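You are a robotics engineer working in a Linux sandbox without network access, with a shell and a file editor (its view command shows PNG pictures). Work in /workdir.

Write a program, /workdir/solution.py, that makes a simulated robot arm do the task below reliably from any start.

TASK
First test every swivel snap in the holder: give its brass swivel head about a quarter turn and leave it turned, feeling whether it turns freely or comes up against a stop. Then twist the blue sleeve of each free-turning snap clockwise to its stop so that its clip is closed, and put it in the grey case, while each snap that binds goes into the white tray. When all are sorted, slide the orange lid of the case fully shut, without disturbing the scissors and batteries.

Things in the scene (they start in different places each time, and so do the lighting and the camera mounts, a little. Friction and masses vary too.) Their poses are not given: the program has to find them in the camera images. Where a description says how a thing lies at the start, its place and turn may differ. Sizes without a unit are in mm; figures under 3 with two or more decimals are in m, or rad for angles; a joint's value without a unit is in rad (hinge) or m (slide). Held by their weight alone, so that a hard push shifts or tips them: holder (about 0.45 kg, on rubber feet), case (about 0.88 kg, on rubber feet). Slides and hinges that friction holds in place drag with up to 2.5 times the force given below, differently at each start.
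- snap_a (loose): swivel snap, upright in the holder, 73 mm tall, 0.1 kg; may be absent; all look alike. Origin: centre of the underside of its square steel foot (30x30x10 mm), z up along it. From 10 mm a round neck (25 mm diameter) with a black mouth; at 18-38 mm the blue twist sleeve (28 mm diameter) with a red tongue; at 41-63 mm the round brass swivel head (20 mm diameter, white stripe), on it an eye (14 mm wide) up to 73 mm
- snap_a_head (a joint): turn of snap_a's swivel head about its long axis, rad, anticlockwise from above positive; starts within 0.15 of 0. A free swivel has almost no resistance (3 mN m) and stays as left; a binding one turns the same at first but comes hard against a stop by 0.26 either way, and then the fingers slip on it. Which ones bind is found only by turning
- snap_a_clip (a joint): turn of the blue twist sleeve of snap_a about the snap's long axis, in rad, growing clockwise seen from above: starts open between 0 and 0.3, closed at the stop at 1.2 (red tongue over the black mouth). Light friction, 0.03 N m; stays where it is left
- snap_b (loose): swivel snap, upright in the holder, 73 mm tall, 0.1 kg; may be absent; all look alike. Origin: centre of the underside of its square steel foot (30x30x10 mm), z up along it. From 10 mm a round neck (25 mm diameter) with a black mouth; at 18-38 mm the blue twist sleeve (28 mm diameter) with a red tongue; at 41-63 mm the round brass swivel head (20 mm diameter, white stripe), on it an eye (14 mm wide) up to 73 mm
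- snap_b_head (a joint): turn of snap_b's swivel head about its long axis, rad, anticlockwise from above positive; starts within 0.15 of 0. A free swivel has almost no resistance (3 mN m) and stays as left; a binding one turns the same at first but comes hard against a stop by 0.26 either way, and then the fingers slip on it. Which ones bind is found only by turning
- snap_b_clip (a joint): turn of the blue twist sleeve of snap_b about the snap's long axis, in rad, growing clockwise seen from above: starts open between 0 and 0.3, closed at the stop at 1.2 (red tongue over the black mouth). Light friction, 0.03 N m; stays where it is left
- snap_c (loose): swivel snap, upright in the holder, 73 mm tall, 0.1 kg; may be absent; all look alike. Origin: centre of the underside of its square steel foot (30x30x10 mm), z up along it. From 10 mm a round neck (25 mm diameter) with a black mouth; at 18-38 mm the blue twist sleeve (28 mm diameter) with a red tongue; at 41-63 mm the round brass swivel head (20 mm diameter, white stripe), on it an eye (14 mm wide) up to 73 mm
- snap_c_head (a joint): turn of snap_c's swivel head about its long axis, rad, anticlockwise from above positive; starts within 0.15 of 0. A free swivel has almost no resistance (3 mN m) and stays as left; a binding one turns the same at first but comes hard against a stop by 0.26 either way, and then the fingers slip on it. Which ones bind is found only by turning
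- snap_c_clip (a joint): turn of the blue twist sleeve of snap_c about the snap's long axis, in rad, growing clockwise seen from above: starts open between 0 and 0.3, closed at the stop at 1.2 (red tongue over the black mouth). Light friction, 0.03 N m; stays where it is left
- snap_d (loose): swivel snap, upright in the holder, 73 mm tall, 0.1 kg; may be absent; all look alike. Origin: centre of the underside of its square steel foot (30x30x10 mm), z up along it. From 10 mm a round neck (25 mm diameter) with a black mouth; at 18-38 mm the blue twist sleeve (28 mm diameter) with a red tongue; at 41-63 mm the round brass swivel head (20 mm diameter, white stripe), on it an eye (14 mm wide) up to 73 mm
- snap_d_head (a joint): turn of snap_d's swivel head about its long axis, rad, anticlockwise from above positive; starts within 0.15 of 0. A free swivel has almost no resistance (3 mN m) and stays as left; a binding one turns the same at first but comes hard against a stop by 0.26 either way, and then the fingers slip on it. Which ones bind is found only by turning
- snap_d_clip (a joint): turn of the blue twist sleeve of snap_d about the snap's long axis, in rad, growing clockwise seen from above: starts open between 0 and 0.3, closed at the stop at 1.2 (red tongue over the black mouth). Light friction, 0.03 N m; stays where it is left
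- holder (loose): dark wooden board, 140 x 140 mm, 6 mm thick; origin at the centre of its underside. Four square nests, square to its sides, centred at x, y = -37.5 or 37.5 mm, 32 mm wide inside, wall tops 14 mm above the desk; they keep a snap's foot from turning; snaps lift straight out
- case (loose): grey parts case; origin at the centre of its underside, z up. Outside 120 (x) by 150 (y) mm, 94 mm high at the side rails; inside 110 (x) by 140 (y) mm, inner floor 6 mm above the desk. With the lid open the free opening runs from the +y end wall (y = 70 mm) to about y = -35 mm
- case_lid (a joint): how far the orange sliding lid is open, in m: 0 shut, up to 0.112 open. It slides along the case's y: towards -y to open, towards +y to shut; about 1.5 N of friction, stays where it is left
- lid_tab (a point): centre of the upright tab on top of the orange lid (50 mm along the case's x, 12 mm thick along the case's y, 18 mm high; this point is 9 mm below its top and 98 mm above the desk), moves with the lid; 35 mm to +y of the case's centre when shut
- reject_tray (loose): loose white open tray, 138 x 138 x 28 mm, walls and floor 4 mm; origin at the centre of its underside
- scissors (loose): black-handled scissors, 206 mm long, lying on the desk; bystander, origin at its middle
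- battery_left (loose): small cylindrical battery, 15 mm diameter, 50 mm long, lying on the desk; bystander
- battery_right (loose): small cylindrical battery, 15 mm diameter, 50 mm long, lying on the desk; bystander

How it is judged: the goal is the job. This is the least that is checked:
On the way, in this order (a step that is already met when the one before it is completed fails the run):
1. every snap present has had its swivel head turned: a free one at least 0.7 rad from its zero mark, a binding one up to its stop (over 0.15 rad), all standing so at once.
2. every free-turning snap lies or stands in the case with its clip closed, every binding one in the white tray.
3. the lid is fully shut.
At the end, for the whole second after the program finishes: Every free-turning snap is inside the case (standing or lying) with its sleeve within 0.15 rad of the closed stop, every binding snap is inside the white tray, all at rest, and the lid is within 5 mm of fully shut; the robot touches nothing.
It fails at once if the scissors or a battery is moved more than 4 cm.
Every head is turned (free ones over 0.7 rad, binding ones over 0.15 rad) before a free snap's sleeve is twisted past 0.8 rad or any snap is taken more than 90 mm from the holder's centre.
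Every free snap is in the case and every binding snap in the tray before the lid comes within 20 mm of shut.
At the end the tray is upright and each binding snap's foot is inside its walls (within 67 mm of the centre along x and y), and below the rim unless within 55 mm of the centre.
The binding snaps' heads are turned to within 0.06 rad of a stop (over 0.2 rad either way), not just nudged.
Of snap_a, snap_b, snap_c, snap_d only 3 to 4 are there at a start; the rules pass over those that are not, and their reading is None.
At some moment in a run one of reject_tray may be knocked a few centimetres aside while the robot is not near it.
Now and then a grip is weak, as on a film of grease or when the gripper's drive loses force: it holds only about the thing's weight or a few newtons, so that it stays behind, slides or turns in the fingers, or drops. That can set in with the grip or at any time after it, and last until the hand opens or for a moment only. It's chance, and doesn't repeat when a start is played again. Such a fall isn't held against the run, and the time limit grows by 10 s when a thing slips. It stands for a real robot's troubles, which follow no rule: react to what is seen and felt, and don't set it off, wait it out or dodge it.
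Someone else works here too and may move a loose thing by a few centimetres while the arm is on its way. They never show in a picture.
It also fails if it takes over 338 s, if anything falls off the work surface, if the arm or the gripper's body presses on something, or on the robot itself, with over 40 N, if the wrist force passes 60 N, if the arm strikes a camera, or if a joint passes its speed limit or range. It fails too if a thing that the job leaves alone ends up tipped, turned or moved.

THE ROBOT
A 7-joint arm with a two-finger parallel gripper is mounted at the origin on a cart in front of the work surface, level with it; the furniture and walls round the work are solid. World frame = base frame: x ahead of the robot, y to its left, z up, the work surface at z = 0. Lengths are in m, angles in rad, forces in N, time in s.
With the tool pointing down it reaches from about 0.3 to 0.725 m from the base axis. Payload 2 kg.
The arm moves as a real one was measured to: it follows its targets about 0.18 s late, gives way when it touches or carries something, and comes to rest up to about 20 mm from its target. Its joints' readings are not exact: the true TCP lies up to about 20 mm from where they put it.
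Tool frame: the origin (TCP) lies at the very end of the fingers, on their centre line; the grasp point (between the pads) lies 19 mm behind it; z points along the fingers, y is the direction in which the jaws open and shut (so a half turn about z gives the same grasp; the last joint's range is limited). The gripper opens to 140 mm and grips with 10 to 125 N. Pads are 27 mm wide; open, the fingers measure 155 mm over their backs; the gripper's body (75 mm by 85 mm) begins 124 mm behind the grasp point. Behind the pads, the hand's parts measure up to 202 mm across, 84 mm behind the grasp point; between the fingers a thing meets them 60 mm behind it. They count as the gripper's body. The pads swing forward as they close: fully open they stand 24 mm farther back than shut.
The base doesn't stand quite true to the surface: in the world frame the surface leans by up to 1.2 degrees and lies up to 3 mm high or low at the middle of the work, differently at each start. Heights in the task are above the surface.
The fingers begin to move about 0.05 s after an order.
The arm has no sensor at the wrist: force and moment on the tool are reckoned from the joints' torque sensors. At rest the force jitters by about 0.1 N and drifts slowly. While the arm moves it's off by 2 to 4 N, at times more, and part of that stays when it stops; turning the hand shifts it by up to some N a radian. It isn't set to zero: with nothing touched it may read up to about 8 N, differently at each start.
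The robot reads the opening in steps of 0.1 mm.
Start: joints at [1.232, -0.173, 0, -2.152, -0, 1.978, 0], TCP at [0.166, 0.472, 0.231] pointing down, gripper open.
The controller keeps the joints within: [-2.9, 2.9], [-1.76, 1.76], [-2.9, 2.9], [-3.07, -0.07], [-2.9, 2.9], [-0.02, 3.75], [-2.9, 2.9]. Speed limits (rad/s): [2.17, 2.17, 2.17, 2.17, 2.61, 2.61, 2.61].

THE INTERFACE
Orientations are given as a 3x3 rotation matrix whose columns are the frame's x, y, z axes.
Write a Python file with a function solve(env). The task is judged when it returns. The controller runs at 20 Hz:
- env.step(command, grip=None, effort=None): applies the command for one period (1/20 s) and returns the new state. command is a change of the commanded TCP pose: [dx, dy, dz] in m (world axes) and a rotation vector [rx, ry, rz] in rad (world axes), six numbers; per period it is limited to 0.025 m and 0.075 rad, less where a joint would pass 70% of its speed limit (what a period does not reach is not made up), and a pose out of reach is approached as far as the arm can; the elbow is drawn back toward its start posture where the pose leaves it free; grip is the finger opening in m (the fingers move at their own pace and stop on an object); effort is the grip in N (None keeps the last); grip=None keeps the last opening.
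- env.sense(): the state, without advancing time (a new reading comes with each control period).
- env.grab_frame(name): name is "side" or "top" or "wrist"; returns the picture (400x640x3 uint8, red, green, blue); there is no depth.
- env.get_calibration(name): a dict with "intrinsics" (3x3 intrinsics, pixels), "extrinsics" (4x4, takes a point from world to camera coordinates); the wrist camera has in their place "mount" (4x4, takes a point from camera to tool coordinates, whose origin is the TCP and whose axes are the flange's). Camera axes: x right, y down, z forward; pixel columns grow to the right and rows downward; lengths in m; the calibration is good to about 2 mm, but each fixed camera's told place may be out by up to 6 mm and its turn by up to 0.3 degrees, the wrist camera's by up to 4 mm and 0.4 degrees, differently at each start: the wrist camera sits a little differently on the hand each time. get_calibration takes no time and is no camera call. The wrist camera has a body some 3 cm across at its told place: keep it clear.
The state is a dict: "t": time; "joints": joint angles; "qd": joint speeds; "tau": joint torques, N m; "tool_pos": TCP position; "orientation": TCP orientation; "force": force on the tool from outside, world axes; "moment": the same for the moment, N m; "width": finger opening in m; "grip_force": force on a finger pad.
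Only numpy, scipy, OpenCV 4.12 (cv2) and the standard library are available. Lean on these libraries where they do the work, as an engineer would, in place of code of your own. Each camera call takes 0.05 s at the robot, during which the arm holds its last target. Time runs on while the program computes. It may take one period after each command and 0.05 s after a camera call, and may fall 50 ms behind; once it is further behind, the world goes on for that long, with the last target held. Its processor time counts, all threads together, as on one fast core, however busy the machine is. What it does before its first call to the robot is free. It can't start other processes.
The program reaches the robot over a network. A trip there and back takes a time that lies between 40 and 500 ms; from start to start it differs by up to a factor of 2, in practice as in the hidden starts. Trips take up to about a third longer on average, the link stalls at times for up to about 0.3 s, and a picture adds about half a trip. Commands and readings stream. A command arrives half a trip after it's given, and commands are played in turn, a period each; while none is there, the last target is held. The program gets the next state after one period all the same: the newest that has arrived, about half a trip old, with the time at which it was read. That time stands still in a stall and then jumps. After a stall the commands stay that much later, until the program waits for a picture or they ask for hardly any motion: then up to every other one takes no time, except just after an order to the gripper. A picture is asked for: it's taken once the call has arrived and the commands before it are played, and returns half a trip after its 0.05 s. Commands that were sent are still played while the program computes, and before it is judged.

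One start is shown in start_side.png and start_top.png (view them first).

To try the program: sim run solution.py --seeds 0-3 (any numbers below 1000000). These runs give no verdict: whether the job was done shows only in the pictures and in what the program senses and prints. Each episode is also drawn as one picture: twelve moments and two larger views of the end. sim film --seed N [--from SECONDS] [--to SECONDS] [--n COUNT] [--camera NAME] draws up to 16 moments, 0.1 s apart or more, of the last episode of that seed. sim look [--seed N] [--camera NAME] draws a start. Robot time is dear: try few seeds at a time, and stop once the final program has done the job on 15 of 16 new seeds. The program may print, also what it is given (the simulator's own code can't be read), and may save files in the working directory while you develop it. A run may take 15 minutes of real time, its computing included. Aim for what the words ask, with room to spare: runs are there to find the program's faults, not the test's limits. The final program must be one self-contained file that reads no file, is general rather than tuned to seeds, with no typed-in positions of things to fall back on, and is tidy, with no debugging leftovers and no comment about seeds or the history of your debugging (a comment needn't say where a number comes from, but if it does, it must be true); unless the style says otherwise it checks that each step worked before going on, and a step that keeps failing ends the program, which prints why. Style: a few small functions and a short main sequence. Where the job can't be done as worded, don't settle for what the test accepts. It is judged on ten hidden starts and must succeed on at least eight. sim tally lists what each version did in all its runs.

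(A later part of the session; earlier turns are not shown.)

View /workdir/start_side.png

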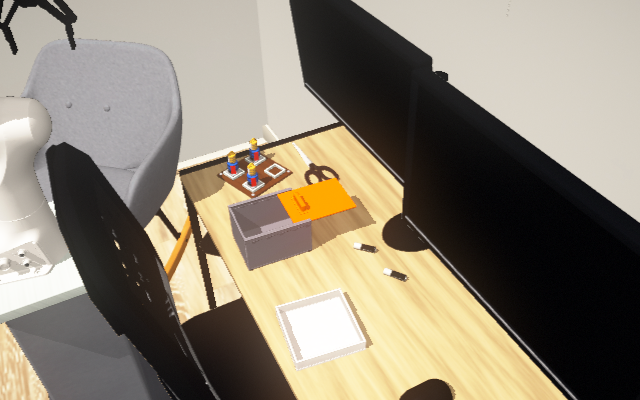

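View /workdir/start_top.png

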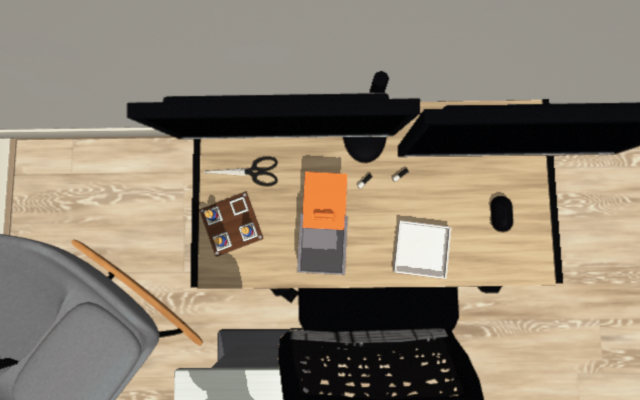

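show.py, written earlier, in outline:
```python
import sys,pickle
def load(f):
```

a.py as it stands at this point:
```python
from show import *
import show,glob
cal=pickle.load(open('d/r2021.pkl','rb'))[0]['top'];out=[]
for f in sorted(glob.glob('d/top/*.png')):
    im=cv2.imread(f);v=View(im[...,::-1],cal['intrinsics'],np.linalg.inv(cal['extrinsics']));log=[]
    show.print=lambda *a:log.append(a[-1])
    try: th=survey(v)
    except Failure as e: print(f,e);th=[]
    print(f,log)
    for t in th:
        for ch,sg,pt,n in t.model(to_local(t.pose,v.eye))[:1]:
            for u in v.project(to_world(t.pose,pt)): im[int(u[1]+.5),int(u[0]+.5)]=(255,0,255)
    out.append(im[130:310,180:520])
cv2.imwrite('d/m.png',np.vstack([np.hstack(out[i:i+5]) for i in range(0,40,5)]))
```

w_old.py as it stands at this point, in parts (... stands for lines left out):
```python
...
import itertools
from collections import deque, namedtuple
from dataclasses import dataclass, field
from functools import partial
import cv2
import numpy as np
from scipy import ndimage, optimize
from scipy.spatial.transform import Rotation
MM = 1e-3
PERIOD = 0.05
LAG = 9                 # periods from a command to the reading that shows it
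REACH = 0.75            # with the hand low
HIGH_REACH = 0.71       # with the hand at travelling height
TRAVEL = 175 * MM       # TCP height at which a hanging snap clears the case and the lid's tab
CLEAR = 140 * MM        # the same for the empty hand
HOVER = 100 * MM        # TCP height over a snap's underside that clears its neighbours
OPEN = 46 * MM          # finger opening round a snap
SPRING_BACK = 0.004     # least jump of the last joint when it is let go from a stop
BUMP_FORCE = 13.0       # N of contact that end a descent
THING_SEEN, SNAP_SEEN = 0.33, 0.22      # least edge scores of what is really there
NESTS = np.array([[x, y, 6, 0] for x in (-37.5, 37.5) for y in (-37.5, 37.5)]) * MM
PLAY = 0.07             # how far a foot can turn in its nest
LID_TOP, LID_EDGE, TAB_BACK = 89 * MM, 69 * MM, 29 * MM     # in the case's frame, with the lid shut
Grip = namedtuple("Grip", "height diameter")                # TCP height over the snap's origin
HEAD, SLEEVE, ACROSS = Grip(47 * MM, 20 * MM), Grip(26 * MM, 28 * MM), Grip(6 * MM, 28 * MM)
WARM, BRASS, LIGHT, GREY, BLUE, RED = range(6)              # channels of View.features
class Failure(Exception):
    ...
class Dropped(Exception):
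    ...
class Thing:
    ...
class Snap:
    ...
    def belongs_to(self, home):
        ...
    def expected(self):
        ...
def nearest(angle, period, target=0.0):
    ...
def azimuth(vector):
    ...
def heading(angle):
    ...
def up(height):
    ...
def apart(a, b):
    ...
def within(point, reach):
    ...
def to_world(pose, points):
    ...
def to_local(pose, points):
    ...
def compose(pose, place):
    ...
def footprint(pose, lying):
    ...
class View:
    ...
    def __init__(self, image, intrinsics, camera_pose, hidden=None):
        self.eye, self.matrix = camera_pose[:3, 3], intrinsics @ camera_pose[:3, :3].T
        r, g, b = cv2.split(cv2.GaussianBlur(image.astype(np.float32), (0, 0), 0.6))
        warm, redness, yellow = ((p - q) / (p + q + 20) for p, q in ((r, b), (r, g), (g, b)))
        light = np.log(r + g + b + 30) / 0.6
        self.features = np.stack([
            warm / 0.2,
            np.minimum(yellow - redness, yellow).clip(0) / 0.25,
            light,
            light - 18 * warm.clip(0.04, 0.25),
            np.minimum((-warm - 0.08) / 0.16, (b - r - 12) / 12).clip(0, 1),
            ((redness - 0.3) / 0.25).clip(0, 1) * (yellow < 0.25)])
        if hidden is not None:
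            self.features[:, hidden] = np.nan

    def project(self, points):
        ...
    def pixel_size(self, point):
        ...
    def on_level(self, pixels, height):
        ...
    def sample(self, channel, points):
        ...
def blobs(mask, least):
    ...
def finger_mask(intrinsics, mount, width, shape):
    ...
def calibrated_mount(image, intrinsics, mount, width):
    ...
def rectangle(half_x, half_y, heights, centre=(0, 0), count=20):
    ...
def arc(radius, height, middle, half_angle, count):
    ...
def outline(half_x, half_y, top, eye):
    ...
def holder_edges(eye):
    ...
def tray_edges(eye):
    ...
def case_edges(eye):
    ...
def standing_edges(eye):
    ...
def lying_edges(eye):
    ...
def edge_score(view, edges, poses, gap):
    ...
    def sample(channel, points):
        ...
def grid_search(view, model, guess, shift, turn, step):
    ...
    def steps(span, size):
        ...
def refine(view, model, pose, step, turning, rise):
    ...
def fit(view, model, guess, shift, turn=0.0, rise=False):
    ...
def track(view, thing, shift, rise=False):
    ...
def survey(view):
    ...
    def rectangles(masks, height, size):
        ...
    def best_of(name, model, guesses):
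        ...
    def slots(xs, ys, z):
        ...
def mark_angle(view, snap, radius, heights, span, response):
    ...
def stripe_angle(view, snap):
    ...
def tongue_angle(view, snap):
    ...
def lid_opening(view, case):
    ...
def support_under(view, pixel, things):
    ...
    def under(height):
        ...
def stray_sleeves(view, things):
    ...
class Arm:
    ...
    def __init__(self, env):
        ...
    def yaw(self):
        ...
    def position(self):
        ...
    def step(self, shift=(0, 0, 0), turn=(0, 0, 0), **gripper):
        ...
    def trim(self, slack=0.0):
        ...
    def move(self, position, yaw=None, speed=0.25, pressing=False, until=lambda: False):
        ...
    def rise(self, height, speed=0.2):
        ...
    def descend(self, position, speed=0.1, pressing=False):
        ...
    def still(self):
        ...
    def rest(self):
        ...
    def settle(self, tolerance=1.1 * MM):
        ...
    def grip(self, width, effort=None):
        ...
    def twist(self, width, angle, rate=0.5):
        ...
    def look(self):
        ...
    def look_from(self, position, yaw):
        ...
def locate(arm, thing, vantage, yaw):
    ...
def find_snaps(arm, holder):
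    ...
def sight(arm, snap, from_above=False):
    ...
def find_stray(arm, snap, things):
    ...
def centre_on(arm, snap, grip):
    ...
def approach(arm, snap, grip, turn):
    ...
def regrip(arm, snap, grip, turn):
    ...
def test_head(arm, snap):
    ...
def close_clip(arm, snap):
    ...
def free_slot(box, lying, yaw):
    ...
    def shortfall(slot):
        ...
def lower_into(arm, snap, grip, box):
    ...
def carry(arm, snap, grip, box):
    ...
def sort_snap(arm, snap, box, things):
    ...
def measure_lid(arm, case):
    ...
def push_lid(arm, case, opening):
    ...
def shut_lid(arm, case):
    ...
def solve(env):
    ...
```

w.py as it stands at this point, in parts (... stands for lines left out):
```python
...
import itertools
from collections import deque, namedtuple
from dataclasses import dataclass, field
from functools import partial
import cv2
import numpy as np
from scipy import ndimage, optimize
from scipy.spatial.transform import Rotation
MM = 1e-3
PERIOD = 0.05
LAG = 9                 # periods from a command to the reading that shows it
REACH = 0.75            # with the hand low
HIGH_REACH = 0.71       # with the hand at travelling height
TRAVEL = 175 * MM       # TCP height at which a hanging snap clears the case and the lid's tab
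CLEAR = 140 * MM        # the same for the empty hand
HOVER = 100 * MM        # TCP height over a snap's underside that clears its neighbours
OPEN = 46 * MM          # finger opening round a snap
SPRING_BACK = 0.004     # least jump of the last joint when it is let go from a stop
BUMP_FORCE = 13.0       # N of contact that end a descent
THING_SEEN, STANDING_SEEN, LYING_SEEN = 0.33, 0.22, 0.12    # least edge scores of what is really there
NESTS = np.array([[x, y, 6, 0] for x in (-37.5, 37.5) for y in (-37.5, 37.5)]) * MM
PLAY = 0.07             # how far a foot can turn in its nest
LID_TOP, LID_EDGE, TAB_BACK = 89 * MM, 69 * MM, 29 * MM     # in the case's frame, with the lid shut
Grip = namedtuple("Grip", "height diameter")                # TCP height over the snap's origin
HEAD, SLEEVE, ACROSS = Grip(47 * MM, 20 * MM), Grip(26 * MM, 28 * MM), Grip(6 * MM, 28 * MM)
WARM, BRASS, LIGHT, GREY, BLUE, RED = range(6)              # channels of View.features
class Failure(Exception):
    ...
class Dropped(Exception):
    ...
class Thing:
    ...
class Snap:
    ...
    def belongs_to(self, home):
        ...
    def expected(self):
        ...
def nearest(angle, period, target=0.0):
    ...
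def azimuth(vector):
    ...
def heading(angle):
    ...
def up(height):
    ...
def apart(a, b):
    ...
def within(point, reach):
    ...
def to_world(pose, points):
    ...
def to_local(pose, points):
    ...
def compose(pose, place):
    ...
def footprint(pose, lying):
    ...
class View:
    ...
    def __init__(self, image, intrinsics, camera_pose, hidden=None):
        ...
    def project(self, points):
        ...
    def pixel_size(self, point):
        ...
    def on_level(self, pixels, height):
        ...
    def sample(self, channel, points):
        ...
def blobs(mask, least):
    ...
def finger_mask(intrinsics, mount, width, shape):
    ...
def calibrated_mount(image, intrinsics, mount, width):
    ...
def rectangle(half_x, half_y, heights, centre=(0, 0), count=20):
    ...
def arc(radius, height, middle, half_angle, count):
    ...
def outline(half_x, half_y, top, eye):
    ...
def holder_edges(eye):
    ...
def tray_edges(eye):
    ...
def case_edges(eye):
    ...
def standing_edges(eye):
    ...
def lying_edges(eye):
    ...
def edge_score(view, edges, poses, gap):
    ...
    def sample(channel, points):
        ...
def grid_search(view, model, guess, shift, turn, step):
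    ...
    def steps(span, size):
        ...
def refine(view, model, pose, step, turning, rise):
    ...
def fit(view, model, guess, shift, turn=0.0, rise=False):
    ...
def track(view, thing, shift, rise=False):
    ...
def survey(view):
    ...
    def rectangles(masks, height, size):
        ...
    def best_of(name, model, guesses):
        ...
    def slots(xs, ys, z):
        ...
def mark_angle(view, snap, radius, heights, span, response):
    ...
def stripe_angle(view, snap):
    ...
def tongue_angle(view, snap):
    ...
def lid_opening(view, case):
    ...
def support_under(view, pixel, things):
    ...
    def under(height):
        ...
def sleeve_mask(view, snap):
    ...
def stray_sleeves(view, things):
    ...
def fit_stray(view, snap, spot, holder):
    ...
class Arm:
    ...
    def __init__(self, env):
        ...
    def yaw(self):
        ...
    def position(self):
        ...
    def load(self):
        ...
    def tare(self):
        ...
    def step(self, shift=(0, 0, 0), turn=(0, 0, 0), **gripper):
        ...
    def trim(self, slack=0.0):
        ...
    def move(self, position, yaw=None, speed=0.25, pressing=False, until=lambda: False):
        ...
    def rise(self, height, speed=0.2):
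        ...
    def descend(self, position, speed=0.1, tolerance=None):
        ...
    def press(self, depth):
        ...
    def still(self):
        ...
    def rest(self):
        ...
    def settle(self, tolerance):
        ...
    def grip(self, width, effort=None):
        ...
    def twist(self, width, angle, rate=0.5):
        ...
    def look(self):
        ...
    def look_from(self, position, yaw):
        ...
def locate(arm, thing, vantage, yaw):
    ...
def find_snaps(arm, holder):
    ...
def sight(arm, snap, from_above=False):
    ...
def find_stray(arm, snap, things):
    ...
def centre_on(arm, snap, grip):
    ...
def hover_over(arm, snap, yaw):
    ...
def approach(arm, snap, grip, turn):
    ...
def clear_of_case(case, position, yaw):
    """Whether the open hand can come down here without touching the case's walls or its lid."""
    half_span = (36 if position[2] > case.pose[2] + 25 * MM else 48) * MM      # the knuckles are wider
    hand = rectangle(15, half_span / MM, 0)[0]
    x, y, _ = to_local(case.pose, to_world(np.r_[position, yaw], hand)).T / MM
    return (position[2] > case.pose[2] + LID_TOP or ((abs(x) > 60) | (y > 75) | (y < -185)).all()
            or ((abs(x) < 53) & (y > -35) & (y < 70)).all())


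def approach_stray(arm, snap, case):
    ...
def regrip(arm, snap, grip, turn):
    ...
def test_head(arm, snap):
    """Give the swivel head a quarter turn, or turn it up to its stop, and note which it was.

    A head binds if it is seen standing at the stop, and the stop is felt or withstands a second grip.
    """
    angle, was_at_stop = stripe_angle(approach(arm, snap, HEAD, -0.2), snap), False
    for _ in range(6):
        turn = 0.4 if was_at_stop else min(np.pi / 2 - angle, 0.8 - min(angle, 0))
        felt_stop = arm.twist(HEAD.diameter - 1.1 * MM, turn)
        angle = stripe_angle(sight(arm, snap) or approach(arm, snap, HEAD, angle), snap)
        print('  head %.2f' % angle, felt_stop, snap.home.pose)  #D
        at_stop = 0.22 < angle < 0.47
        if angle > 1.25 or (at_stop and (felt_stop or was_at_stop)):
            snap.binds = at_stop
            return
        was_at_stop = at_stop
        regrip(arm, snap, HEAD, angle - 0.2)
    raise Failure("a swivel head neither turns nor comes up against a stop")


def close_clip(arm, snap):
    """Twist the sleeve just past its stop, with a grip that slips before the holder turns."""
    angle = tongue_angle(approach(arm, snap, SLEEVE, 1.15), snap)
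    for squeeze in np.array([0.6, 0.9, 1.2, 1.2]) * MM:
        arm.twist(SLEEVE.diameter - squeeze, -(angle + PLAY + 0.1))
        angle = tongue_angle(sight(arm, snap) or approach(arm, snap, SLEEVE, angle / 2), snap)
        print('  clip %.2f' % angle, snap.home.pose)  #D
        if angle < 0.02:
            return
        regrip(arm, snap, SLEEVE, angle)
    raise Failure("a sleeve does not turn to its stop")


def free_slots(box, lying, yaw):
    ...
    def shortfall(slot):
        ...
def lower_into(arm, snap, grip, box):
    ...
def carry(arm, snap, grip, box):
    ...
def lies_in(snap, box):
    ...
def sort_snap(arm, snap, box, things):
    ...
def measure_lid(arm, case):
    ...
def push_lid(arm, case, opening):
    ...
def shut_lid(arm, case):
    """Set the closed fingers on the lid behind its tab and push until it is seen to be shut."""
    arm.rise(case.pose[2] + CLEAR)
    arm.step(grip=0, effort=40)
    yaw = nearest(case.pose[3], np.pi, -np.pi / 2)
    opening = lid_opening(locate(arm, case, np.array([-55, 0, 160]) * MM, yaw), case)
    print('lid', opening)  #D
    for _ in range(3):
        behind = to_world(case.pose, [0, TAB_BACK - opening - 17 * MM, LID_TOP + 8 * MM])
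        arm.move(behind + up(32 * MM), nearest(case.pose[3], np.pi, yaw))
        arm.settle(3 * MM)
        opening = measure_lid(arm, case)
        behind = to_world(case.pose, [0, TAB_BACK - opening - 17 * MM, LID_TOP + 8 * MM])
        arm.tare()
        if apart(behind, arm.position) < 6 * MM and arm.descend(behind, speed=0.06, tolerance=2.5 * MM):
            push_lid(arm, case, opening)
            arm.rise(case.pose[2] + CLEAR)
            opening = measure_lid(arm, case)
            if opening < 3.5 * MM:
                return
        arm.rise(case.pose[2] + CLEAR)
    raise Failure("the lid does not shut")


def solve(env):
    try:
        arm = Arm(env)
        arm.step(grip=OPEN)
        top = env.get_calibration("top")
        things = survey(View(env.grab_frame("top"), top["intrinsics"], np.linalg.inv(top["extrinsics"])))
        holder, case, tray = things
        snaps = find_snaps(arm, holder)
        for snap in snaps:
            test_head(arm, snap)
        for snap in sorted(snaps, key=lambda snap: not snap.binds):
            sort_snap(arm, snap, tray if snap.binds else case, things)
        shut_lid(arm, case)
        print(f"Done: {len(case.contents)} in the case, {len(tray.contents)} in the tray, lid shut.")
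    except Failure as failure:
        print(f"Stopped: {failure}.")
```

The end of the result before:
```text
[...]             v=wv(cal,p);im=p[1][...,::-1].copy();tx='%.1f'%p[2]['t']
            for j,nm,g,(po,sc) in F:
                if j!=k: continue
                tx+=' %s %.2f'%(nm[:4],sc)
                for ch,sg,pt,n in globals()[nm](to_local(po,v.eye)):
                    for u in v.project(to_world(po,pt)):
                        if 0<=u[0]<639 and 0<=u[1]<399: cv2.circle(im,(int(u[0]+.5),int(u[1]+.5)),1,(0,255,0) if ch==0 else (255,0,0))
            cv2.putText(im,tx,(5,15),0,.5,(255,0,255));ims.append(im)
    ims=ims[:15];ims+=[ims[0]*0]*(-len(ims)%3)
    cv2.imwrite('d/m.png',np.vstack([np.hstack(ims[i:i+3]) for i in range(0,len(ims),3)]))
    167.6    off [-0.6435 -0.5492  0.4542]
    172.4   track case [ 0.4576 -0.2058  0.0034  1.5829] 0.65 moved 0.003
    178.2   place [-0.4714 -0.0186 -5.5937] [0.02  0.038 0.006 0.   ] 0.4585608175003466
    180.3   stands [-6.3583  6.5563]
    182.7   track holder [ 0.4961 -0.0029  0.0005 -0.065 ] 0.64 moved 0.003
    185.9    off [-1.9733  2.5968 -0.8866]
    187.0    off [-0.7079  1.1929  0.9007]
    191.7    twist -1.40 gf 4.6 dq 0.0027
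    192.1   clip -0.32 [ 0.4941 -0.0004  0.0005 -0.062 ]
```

```bash
cd /workdir; cat > a.py <<'E'
from show import *
cal,L,P,F=load('d/r3180.pkl');ims=[]
for k,p in enumerate(P):
    if abs(p[2]['t']-192.1)<.3 or abs(p[2]['t']-165.2)<.3:
        v=wv(cal,p);fs={nm:po for j,nm,g,(po,sc) in F if j==k}
        sp=fs['standing_edges'];h=fs['holder_edges']
        u=v.project(sp[:3]+up(.028)).astype(int)
        c=p[1][u[1]-50:u[1]+40,u[0]-45:u[0]+45,::-1];r=(v.features[RED][u[1]-50:u[1]+40,u[0]-45:u[0]+45]*255)
        c=cv2.resize(c,None,fx=7,fy=7,interpolation=0);r=cv2.resize(np.dstack([np.nan_to_num(r).astype(np.uint8)]*3),None,fx=7,fy=7,interpolation=0)
        for z in (21,33):
            for a in np.arange(-.6,.61,.1):
                q=(v.project(sp[:3]+MM*(15.5*heading(np.array(h[3]+np.pi+a))+up(z)))-(u-[45,50])+.5)*7
                for im in (c,r): cv2.circle(im,tuple(q.astype(int).tolist()),2,(0,255,0) if abs(a)>.01 else (0,255,255),-1)
        ims.append(np.vstack([c,r]));print(p[1][u[1]-26:u[1]-10:2,u[0]-4])
cv2.imwrite('d/m.png',np.hstack(ims))
E
python3 a.py
```

View /workdir/d/m.png

```text
mount [ 0.0532 -3.525   2.7217]
[[ 93  43  42]
 [206  56  53]
 [236  66  74]
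 [105 105 206]
 [ 90 160 249]
 [ 98 171 250]
 [ 98 171 250]
 [ 81 137 230]]
[[ 99  49  43]
 [126  48  44]
 [234  68  67]
 [136  98 184]
 [ 78 127 232]
 [ 70 102 191]
 [ 68 100 189]
 [ 69 101 190]]
```

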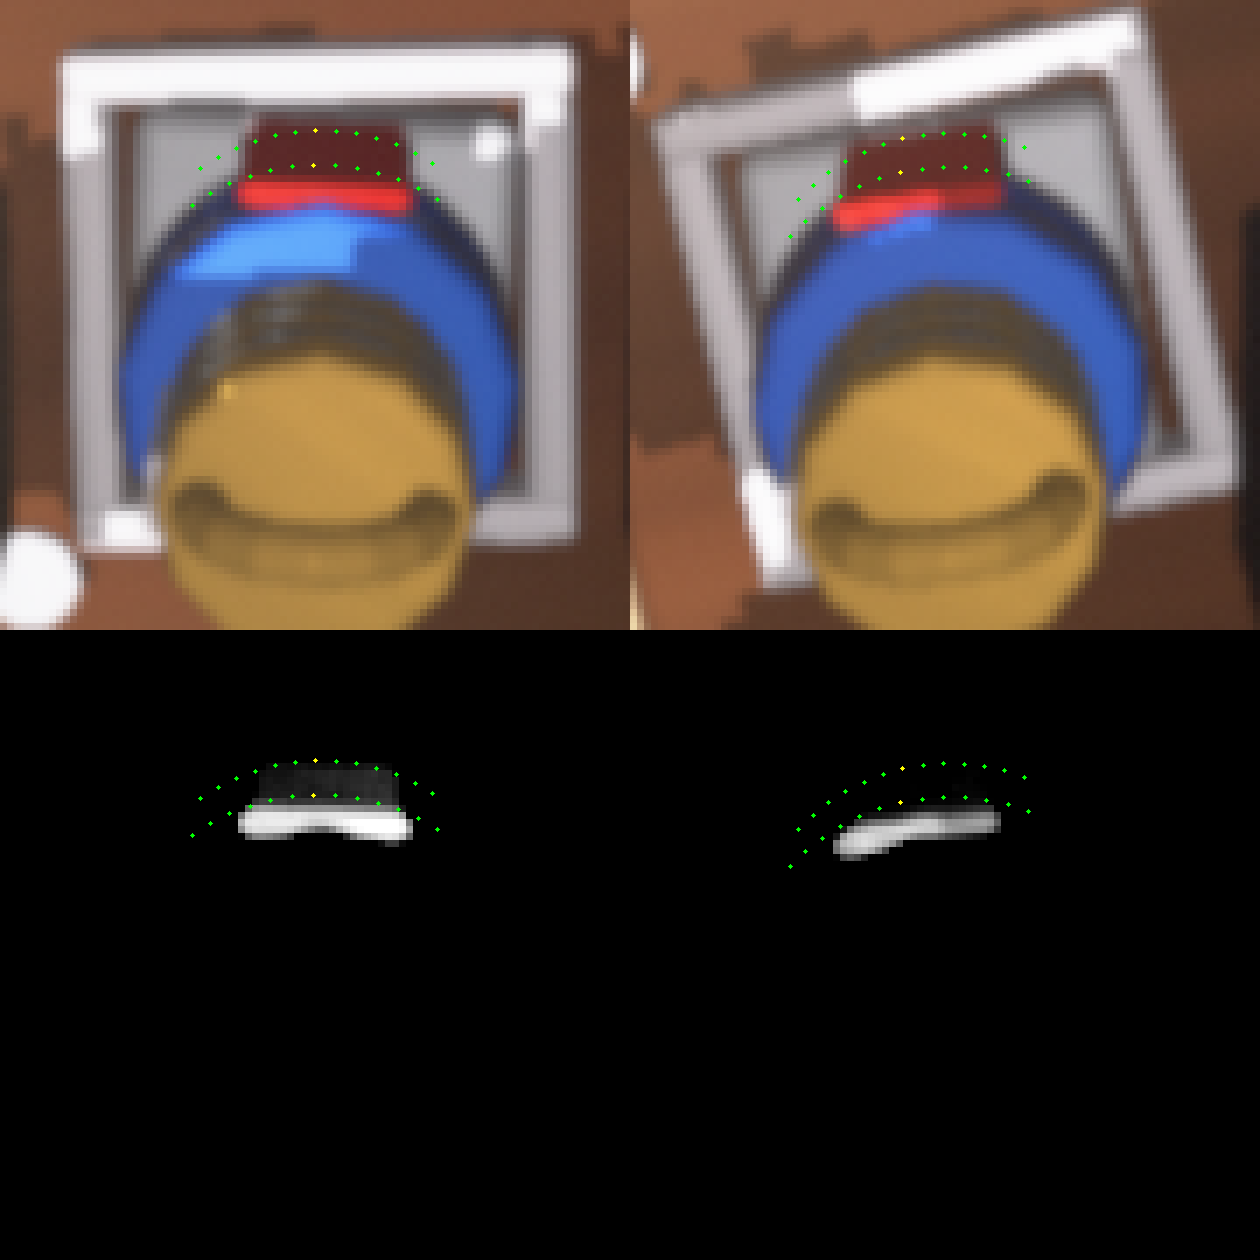

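```bash
cd /workdir; python3 - <<'E'
s=open('w.py').read()
a="((redness - 0.3) / 0.25).clip(0, 1) * (yellow < 0.25)])"
assert a in s
open('w.py','w').write(s.replace(a,"((redness - abs(yellow) - 0.1) / 0.1).clip(0, 1)])"))
E
cat > a.py <<'E'
from show import *
import glob,types
old={};exec(open('w_old.py').read(),old)
for f in sorted(glob.glob('d/r*.pkl')):
    cal,L,P,F=load(f);out=[];first=True
    for k,p in enumerate(P):
        fs={nm:po for j,nm,g,(po,sc) in F if j==k}
        if p[0]!='wrist' or 'standing_edges' not in fs or 'holder_edges' not in fs: continue
        sp=fs['standing_edges'];h=fs['holder_edges'];v=wv(cal,p)
        if first:
            first=False;angles=np.radians(np.arange(0,360,5))
            rings=np.array([po[:3]+(15.5*heading(angles)+up(z))*MM for j,nm,g,(po,sc) in F if j==k and nm=='standing_edges' and sc>.22 for z in (26,30,34)])
            x=v.sample(RED,rings);z=np.nansum(x*np.exp(1j*angles));print(f,'mouth %.2f conc %.2f'%(nearest(np.angle(z)-1.05-np.pi-h[3],np.pi/2),abs(z)/np.nansum(x)),end=' ');continue
        if apart(sp,p[2]['tool_pos'])>.004 or p[2]['tool_pos'][2]-sp[2]>.032: continue
        sn=Snap(sp,home=types.SimpleNamespace(pose=h))
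        n=tongue_angle(v,sn);W=View;View=old['View'];vo=wv(cal,p);View=W
        pts=sp[:3]+MM*np.array([15.5*heading(np.array(h[3]+np.pi+n))+up(z) for z in range(21,34,2)])
        out.append('%.2f/%.2f(%.1f)'%(tongue_angle(vo,sn),n,np.nanmean(v.sample(RED,pts[None]))))
    print(*out)
E
python3 a.py | grep -v '^mount'
```

```text
d/r2019.pkl mouth -0.05 conc 0.96 1.03/1.03(1.0) 1.02/1.02(1.0) 1.04/1.04(1.0) 1.03/1.03(1.0) -0.02/-0.02(1.0) 0.91/0.91(1.0) -0.04/-0.04(1.0)
d/r2023.pkl mouth 0.00 conc 0.97 1.21/1.21(1.0) 1.21/1.21(1.0) 1.09/1.09(1.0) 1.08/1.08(1.0) 0.96/0.96(1.0) 0.97/0.97(1.0) -0.03/-0.03(1.0) 1.04/1.04(1.0) 1.04/1.04(1.0) -0.01/-0.01(1.0)
d/r2051.pkl mouth 0.09 conc 0.97 1.15/1.15(1.0) 1.14/1.14(1.0) 1.18/1.18(1.0) 1.17/1.17(1.0) 1.17/1.17(1.0) 1.18/1.18(1.0) -0.00/-0.00(0.9) 1.08/1.08(1.0) 0.02/0.02(1.0) 0.02/0.02(1.0) -0.01/-0.01(1.0)
d/r2062.pkl mouth -0.04 conc 0.96 0.98/0.98(1.0) 0.98/0.98(1.0) 0.97/0.97(1.0) 0.96/0.96(1.0) -0.03/-0.03(1.0) 1.09/1.09(1.0) -0.04/-0.04(1.0)
d/r2760.pkl mouth 0.05 conc 0.96 1.22/1.22(1.0) 1.22/1.22(1.0) 1.10/1.10(1.0)
d/r2762.pkl mouth -0.06 conc 0.97 1.03/1.03(1.0) 1.03/1.03(1.0)
d/r2764.pkl mouth 0.03 conc 0.97 1.12/1.12(1.0) 1.11/1.11(1.0) 0.97/0.97(1.0) 0.97/0.97(1.0)
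d/r2967.pkl mouth 0.04 conc 0.96 1.21/1.21(1.0) 1.22/1.22(1.0) 1.09/1.09(1.0) 1.09/1.09(1.0) 0.98/0.98(1.0) 0.98/0.98(1.0) -0.01/-0.01(1.0) 1.12/1.12(1.0) 1.12/1.12(1.0) 0.00/0.00(1.0)
d/r2968.pkl mouth -0.06 conc 0.97 1.02/1.02(1.0) 1.02/1.02(1.0) 0.96/0.96(1.0) 1.03/1.03(1.0) 1.04/1.04(1.0) -0.03/-0.03(1.0) 0.92/0.92(1.0) -0.04/-0.04(1.0)
d/r2970.pkl mouth 0.03 conc 0.97 1.11/1.11(1.0) 1.10/1.10(1.0) 0.99/0.99(1.0) 0.99/0.99(1.0) 1.13/1.13(1.0) 1.13/1.13(1.0) -0.04/-0.04(1.0) 1.21/1.21(1.0) -0.03/-0.03(1.0)
d/r2971.pkl mouth 0.07 conc 0.97 1.17/1.17(1.0) 1.19/1.19(1.0) 1.11/1.11(1.0) 1.13/1.13(1.0) 1.07/1.07(1.0) 1.05/1.05(1.0) 0.00/0.00(1.0) 1.19/1.19(1.0) 1.18/1.18(1.0) 0.00/0.00(0.9)
d/r3059.pkl mouth 0.01 conc 0.96 0.99/0.99(1.0) 1.07/1.07(1.0) 1.07/1.07(1.0) -0.05/-0.05(1.0) 1.13/1.13(1.0) -0.04/-0.04(1.0)
d/r3061.pkl mouth 0.06 conc 0.96 1.14/1.14(1.0) 1.14/1.14(1.0) 0.95/0.95(1.0) -0.03/-0.03(1.0) 1.18/1.18(1.0) 1.18/1.18(1.0) -0.01/-0.01(1.0)
d/r3064.pkl mouth 0.07 conc 0.97 1.11/1.11(1.0) 1.13/1.13(1.0) 1.01/1.01(1.0) 0.97/0.97(1.0) -0.02/-0.02(1.0) 1.23/1.23(1.0) 1.23/1.23(1.0)
d/r3065.pkl mouth 0.07 conc 0.96 1.00/1.00(1.0) 1.00/1.00(1.0) 1.18/1.18(1.0) 1.04/1.04(1.0) 1.04/1.04(1.0) 1.05/1.05(1.0) -0.06/-0.06(1.0)
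d/r3180.pkl mouth 0.07 conc 0.96 1.01/1.01(1.0) 1.01/1.01(1.0) 1.11/1.11(0.9) 1.02/1.02(1.0) -0.05/-0.05(1.0) 1.22/1.22(1.0) 1.23/1.23(1.0) -0.08/-0.08(0.9)
d/r3181.pkl mouth 0.11 conc 0.96 1.25/1.25(1.0) 1.25/1.25(1.0) 1.21/1.21(1.0) 1.21/1.21(1.0) 0.93/0.93(1.0) 0.94/0.94(1.0) 0.00/0.00(1.0)
d/r3182.pkl mouth 0.03 conc 0.96 1.15/1.15(1.0) 1.13/1.13(1.0)
d/r3183.pkl mouth 0.16 conc 0.96 1.24/1.24(1.0)
```

```bash
cd /workdir; cat > ed.py <<'E'
s=open('w.py').read()
def rep(a,b,n=1):
    global s
    assert s.count(a)==n,(a,s.count(a))
    s=s.replace(a,b)
rep("-(angle + PLAY + 0.1))","-(max(angle, 0) + PLAY + 0.1))")
rep('''        if angle < 0.02:
            return''','''        if -0.2 < angle < 0.02:
            print(f"A clip is closed, with its tongue at {angle:.2f} rad.")
            return''')
rep('''            snap.binds = at_stop
''','''            snap.binds = at_stop
            print(f"A head {'binds at' if at_stop else 'turned freely to'} {angle:.2f} rad.")
''')
rep('''            if opening < 3.5 * MM:
                return''','''            if opening < 3.5 * MM:
                print(f"The lid is shut to {opening / MM:.1f} mm.")
                return''')
rep('''in the tray, lid shut.")''','''in the tray.")''')
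rep('''    half_span = (36 if position[2] > case.pose[2] + 25 * MM else 48) * MM      # the knuckles are wider
    hand = rectangle(15, half_span / MM, 0)[0]
''','''    knuckles_low = position[2] < case.pose[2] + 25 * MM
    hand = rectangle(15, 48 if knuckles_low else 36, 0)[0]
''')
open('w.py','w').write(s)
E
python3 ed.py; grep -v '#D$' w.py > solution.py; python3 -m pyflakes solution.py; python3 -m py_compile solution.py; awk 'length>120' solution.py; wc -l solution.py; sim run solution.py --seeds 100-103
```

```text
945 solution.py
seed 100: ran (147.09 s, 2.93 s of it while the program computed)
  peaks (forces smoothed over 0.04 s; joint_speed as a share of its limit): {'wrist_N': 7.31, 'joint_speed': 0.53}; upsets: ['reject_tray knocked at 18.0 s']
  printed:
    A head binds at 0.28 rad.
    A head turned freely to 1.53 rad.
    A head turned freely to 1.52 rad.
    A clip is closed, with its tongue at -0.05 rad.
    A clip is closed, with its tongue at -0.04 rad.
    The lid is shut to 1.0 mm.
    Done: 2 in the case, 1 in the tray.
seed 101: ran (152.87 s, 3.03 s of it while the program computed)
  peaks (forces smoothed over 0.04 s; joint_speed as a share of its limit): {'wrist_N': 9.35, 'joint_speed': 0.58}; upsets: ['reject_tray knocked at 30.2 s']
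  printed:
    A head binds at 0.24 rad.
    A head turned freely to 1.55 rad.
    A head binds at 0.22 rad.
    A clip is closed, with its tongue at 0.01 rad.
    The lid is shut to 0.5 mm.
    Done: 1 in the case, 2 in the tray.
seed 102: ran (180.97 s, 3.38 s of it while the program computed)
  peaks (forces smoothed over 0.04 s; joint_speed as a share of its limit): {'wrist_N': 7.07, 'joint_speed': 0.56}; upsets: ['case was moved 26 mm at 8.6 s', 'reject_tray knocked at 51.6 s']
  printed:
    A head turned freely to 1.55 rad.
    A head binds at 0.29 rad.
    A head binds at 0.26 rad.
    A head turned freely to 1.52 rad.
    A clip is closed, with its tongue at -0.06 rad.
    A clip is closed, with its tongue at -0.04 rad.
    Stopped: the case slides away instead of its lid.
seed 103: ran (152.9 s, 3.34 s of it while the program computed)
  peaks (forces smoothed over 0.04 s; joint_speed as a share of its limit): {'wrist_N': 7.52, 'joint_speed': 0.54}; upsets: ['case was moved 18 mm at 8.2 s', 'reject_tray knocked at 33.0 s']
  printed:
    A head binds at 0.24 rad.
    A head turned freely to 1.58 rad.
    A head turned freely to 1.57 rad.
    A clip is closed, with its tongue at -0.02 rad.
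    A clip is closed, with its tongue at 0.01 rad.
    The lid is shut to 0.5 mm.
    Done: 2 in the case, 1 in the tray.
seed 100 drawn, picture: /workdir/pics/film_40_100.png
seed 101 drawn, picture: /workdir/pics/film_40_101.png
seed 102 drawn, picture: /workdir/pics/film_40_102.png
seed 103 drawn, picture: /workdir/pics/film_40_103.png
4 run
```

```bash
cd /workdir; cat w.py devwrap.py > dev.py; sim run dev.py --seeds 101-102 > o.txt; grep -v 'survey\|mount\|    off' o.txt | cut -c1-200
```

View /workdir/pics/film_40_102.png

```text
seed 101: ran (152.97 s, 3.12 s of it while the program computed)
  peaks (forces smoothed over 0.04 s; joint_speed as a share of its limit): {'wrist_N': 9.29, 'joint_speed': 0.58}; upsets: ['reject_tray knocked at 30.2 s']
  printed:
    6.7   track holder [ 0.4904  0.0131 -0.009   0.0906] 0.73 moved 0.016
    6.7 snaps [0.57 0.53 0.01 0.54] 0.0696449411606368 0.09064116695919794
    8.8   track holder [ 0.4904  0.0119 -0.0088  0.0965] 0.69 moved 0.001
    18.1    twist 0.85 gf 9.7 dq 0.0058
    18.5   head 0.26 True [ 0.4877  0.0184 -0.0088  0.0987]
    18.5 A head binds at 0.26 rad.
    21.5   track holder [ 0.4894  0.0179 -0.0056  0.095 ] 0.61 moved 0.002
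    28.4    twist 0.80 gf 8.9 dq 0.0000
    28.8   head 0.92 False [ 0.4881  0.0187 -0.0056  0.0937]
    32.7    twist 0.65 gf 9.5 dq 0.0003
    33.1   head 1.55 False [ 0.4879  0.0189 -0.0056  0.1008]
    33.1 A head turned freely to 1.55 rad.
    36.7   track holder [ 0.4891  0.0162 -0.0072  0.0909] 0.69 moved 0.003
    42.6    twist 0.93 gf 9.5 dq 0.0066
    43.0   head 0.22 True [ 0.488   0.0172 -0.0072  0.0981]
    43.0 A head binds at 0.22 rad.
    46.1   track holder [ 0.4879  0.0167 -0.0112  0.1   ] 0.57 moved 0.001
    59.1   track tray [ 0.4168 -0.4383  0.0004  1.046 ] 0.80 moved 0.053
    61.3   track tray [ 0.4158 -0.4379 -0.0009  1.051 ] 0.88 moved 0.001
    67.7   place [-0.2064  0.0321 -5.5936] [0.03  0.03  0.004 0.   ] 0.5673612200889672
    70.4   stands [0.6487 0.3791]
    75.4   track holder [ 0.4894  0.0157 -0.0083  0.0954] 0.72 moved 0.005
    88.7   track tray [ 0.4164 -0.4372 -0.0007  1.0503] 0.89 moved 0.000
    94.5   place [ 0.2317  0.0535 -3.5777] [ 0.03  -0.03   0.004  0.   ] 0.6261394956792781
    97.4   stands [-1.2061 -0.3793]
    102.3   track holder [ 0.4894  0.0166 -0.0057  0.0984] 0.74 moved 0.003
    114.6    twist -1.28 gf 4.8 dq 0.0028
    115.0   clip 0.01 [ 0.488   0.0194 -0.0057  0.0947]
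    115.0 A clip is closed, with its tongue at 0.01 rad.
    122.8   track case [ 0.4946 -0.2388  0.0019  1.5512] 0.63 moved 0.015
    129.0   place [ 0.2554 -0.1596 -4.851 ] [0.02  0.038 0.006 0.   ] 0.5062054770812171
    131.6   stands [-4.5592  0.3941]
    134.8   track case [ 0.4947 -0.2395 -0.0001  1.5455] 0.78 moved 0.003
    134.8 lid 0.11125000000000002
    137.8   track case [ 0.495  -0.2372 -0.0001  1.5433] 0.54 moved 0.002
    137.8   lid 0.1128 [-0.0034 -0.1005  0.1277] [ 5.7387 -9.8095 -0.7897]
    143.1   track case [ 0.4944 -0.2356 -0.0001  1.5451] 0.52 moved 0.002
    143.1   lid 0.1070 [-0.0021 -0.0959  0.0909] [ 8.9922 -8.542   5.7561]
    145.2   track case [ 0.4948 -0.2352 -0.0001  1.541 ] 0.59 moved 0.001
    145.2   lid 0.0720 [-0.0022 -0.0609  0.0901] [ 8.1915 -9.1296  5.7209]
    147.3   track case [ 0.4947 -0.235  -0.0001  1.5444] 0.69 moved 0.000
    147.3   lid 0.0373 [-0.0027 -0.0259  0.0894] [ 8.0903 -9.0608  4.82  ]
    149.3   track case [ 0.4952 -0.2347 -0.0001  1.5574] 0.66 moved 0.001
    149.3   lid 0.0010 [-0.003   0.0101  0.0886] [  7.8742 -11.0094   4.1291]
    151.5   track case [ 0.4955 -0.237  -0.0001  1.5496] 0.72 moved 0.002
    151.5   lid 0.0008 [-0.0026  0.0067  0.1365] [  6.045  -10.8462  -1.0026]
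    151.5 The lid is shut to 0.8 mm.
    151.5 Done: 1 in the case, 2 in the tray.
    /workdir/d/r3450.pkl
seed 102: ran (182.8 s, 3.64 s of it while the program computed)
  peaks (forces smoothed over 0.04 s; joint_speed as a share of its limit): {'wrist_N': 7.07, 'joint_speed': 0.56}; upsets: ['case was moved 26 mm at 8.6 s', 'reject_tray knocked at 51.6 s']
  printed:
    7.8   track holder [ 0.5438 -0.0257 -0.001   0.1459] 0.72 moved 0.019
    7.8 snaps [0.55 0.64 0.55 0.66] 0.08633136141231912 0.14585192827156226
    10.0   track holder [ 0.5438 -0.0276 -0.0005  0.1474] 0.69 moved 0.002
    19.4    twist 0.82 gf 9.6 dq 0.0004
    19.7   head 0.75 False [ 0.5421 -0.0231 -0.0005  0.1506]
    23.6    twist 0.80 gf 9.8 dq 0.0004
    24.0   head 1.55 False [ 0.5421 -0.0227 -0.0005  0.155 ]
    24.0 A head turned freely to 1.55 rad.
    27.7   track holder [ 0.5437 -0.0229  0.0016  0.1519] 0.61 moved 0.002
    34.2    twist 0.80 gf 9.0 dq 0.0061
    34.6   head 0.28 True [ 0.5427 -0.0218  0.0016  0.1505]
    34.6 A head binds at 0.28 rad.
    37.5   track holder [ 0.5428 -0.0247 -0.0011  0.1516] 0.68 moved 0.003
    46.0    twist 0.83 gf 9.5 dq 0.0058
    46.3   head 0.26 True [ 0.5419 -0.0232 -0.0011  0.1539]
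    46.3 A head binds at 0.26 rad.
    49.4   track holder [ 0.5433 -0.0238 -0.0001  0.148 ] 0.66 moved 0.002
    56.0    twist 0.82 gf 9.4 dq 0.0012
    56.4   head 0.73 False [ 0.5426 -0.0223 -0.0001  0.1531]
    60.1    twist 0.80 gf 9.6 dq 0.0024
    60.5   head 1.51 False [ 0.5426 -0.0227 -0.0001  0.1525]
    60.5 A head turned freely to 1.51 rad.
    63.3   track holder [ 0.5434 -0.0239  0.0015  0.1517] 0.69 moved 0.001
    75.7   track tray [ 0.5427 -0.414   0.0008  2.7136] 0.89 moved 0.027
    81.5   place [ 0.0942 -0.2813 -2.8155] [0.03  0.03  0.004 0.   ] 0.6600691126197374
    84.0   stands [0.1746 3.7243]
    89.8   track holder [ 0.5429 -0.0264 -0.0021  0.1498] 0.67 moved 0.005
    103.3   track tray [ 0.5428 -0.4139 -0.0011  2.7138] 0.90 moved 0.001
    109.8   place [-0.5431  0.1887 -4.2885] [ 0.03  -0.03   0.004  0.   ] 0.6475950029394962
    112.3   stands [-0.3997  2.9065]
    117.3   track holder [ 0.5428 -0.0257 -0.001   0.1532] 0.68 moved 0.004
    126.1    twist -1.23 gf 4.9 dq 0.0035
    126.4   clip -0.04 [ 0.5418 -0.0225 -0.001   0.1523]
    126.4 A clip is closed, with its tongue at -0.04 rad.
    133.3   track case [ 0.4688 -0.1915  0.0055  1.4376] 0.78 moved 0.028
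    139.6   place [-0.345  -0.1282 -5.7094] [0.02  0.038 0.006 0.   ] 0.46564164535613434
    141.8   stands [-4.7508  1.8238]
    144.7   track holder [ 0.5436 -0.0252 -0.0001  0.1492] 0.72 moved 0.003
    155.1    twist -1.21 gf 4.8 dq 0.0033
    155.4   clip -0.04 [ 0.5421 -0.0215 -0.0001  0.1506]
    155.4 A clip is closed, with its tongue at -0.04 rad.
    163.3   track case [ 0.4683 -0.1931  0.0054  1.4396] 0.66 moved 0.003
    169.1   place [-0.2825  0.0806 -3.129 ] [ 0.02  -0.005  0.006  0.   ] 0.5067514969332231
    171.4   stands [-6.1943  2.78  ]
    174.5   track case [ 0.4682 -0.1921  0.0033  1.437 ] 0.79 moved 0.002
    174.5 lid 0.10775000000000001
    177.5   track case [ 0.4687 -0.1896  0.0033  1.4306] 0.51 moved 0.002
    177.5   lid 0.1093 [-0.0018 -0.0961  0.1289] [ 2.1631 -3.7003 -1.5885]
    181.3   track case [ 0.4467 -0.1855  0.0033  1.4368] 0.43 moved 0.022
    181.3   lid 0.1190 [-0.0023 -0.1094  0.0883] [ 6.5612 -0.435   4.3447]
    181.3 Stopped: the case slides away instead of its lid.
    /workdir/d/r3452.pkl
seed 101 drawn, picture: /workdir/pics/film_42_101.png
seed 102 drawn, picture: /workdir/pics/film_42_102.png
2 run
```

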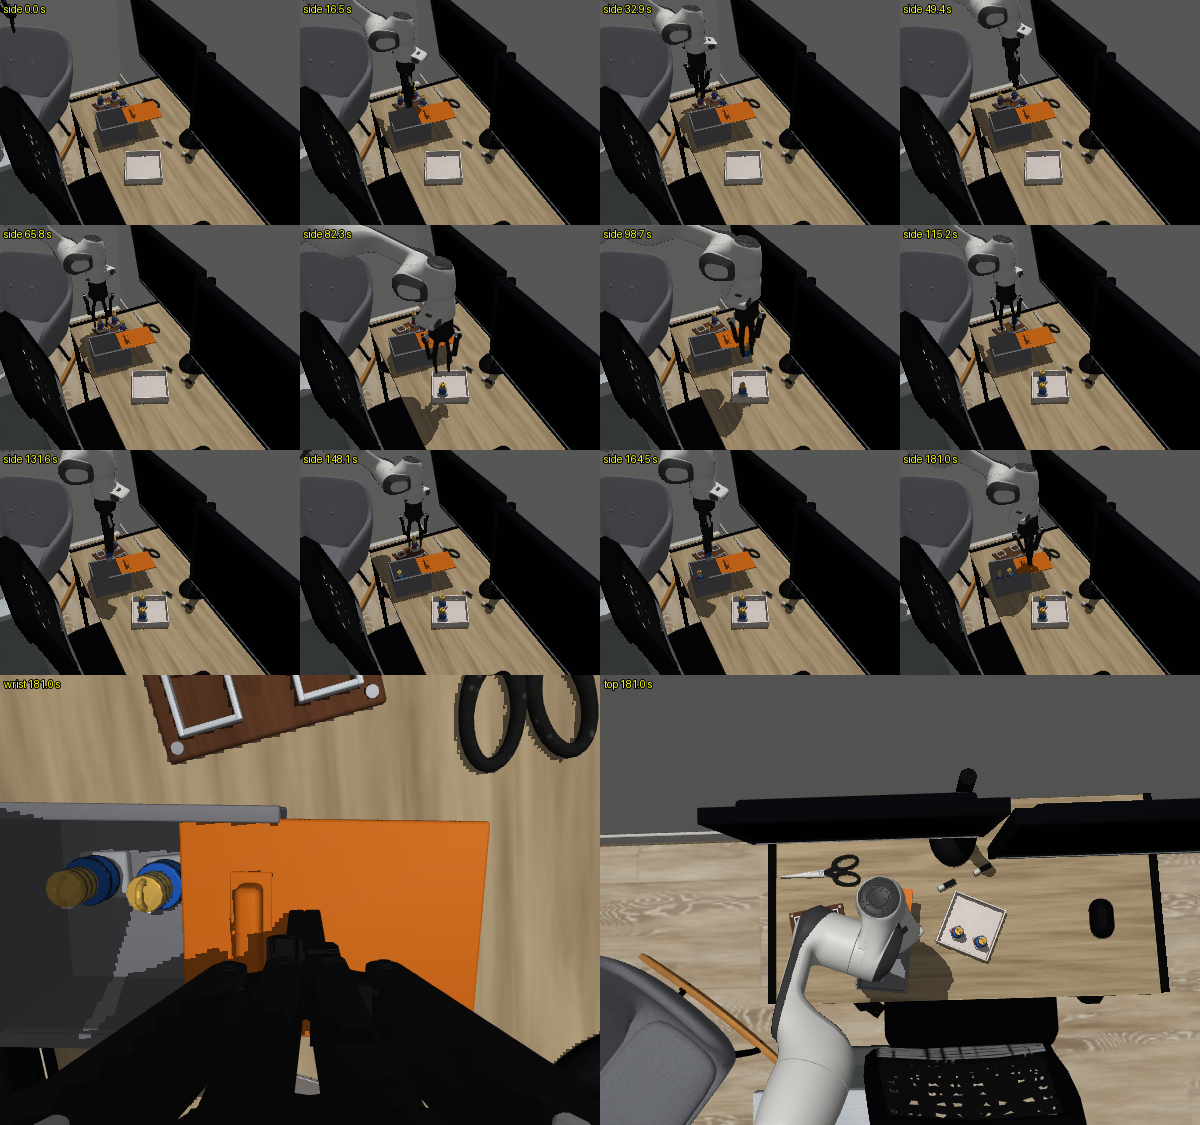

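```bash
cd /workdir; python3 show.py 3452 174 182 3450 137 150
```

View /workdir/d/m.png

```text
mount [ 1.9277  0.026  -3.093 ]
mount [-1.4652  0.5112  1.5291]
```

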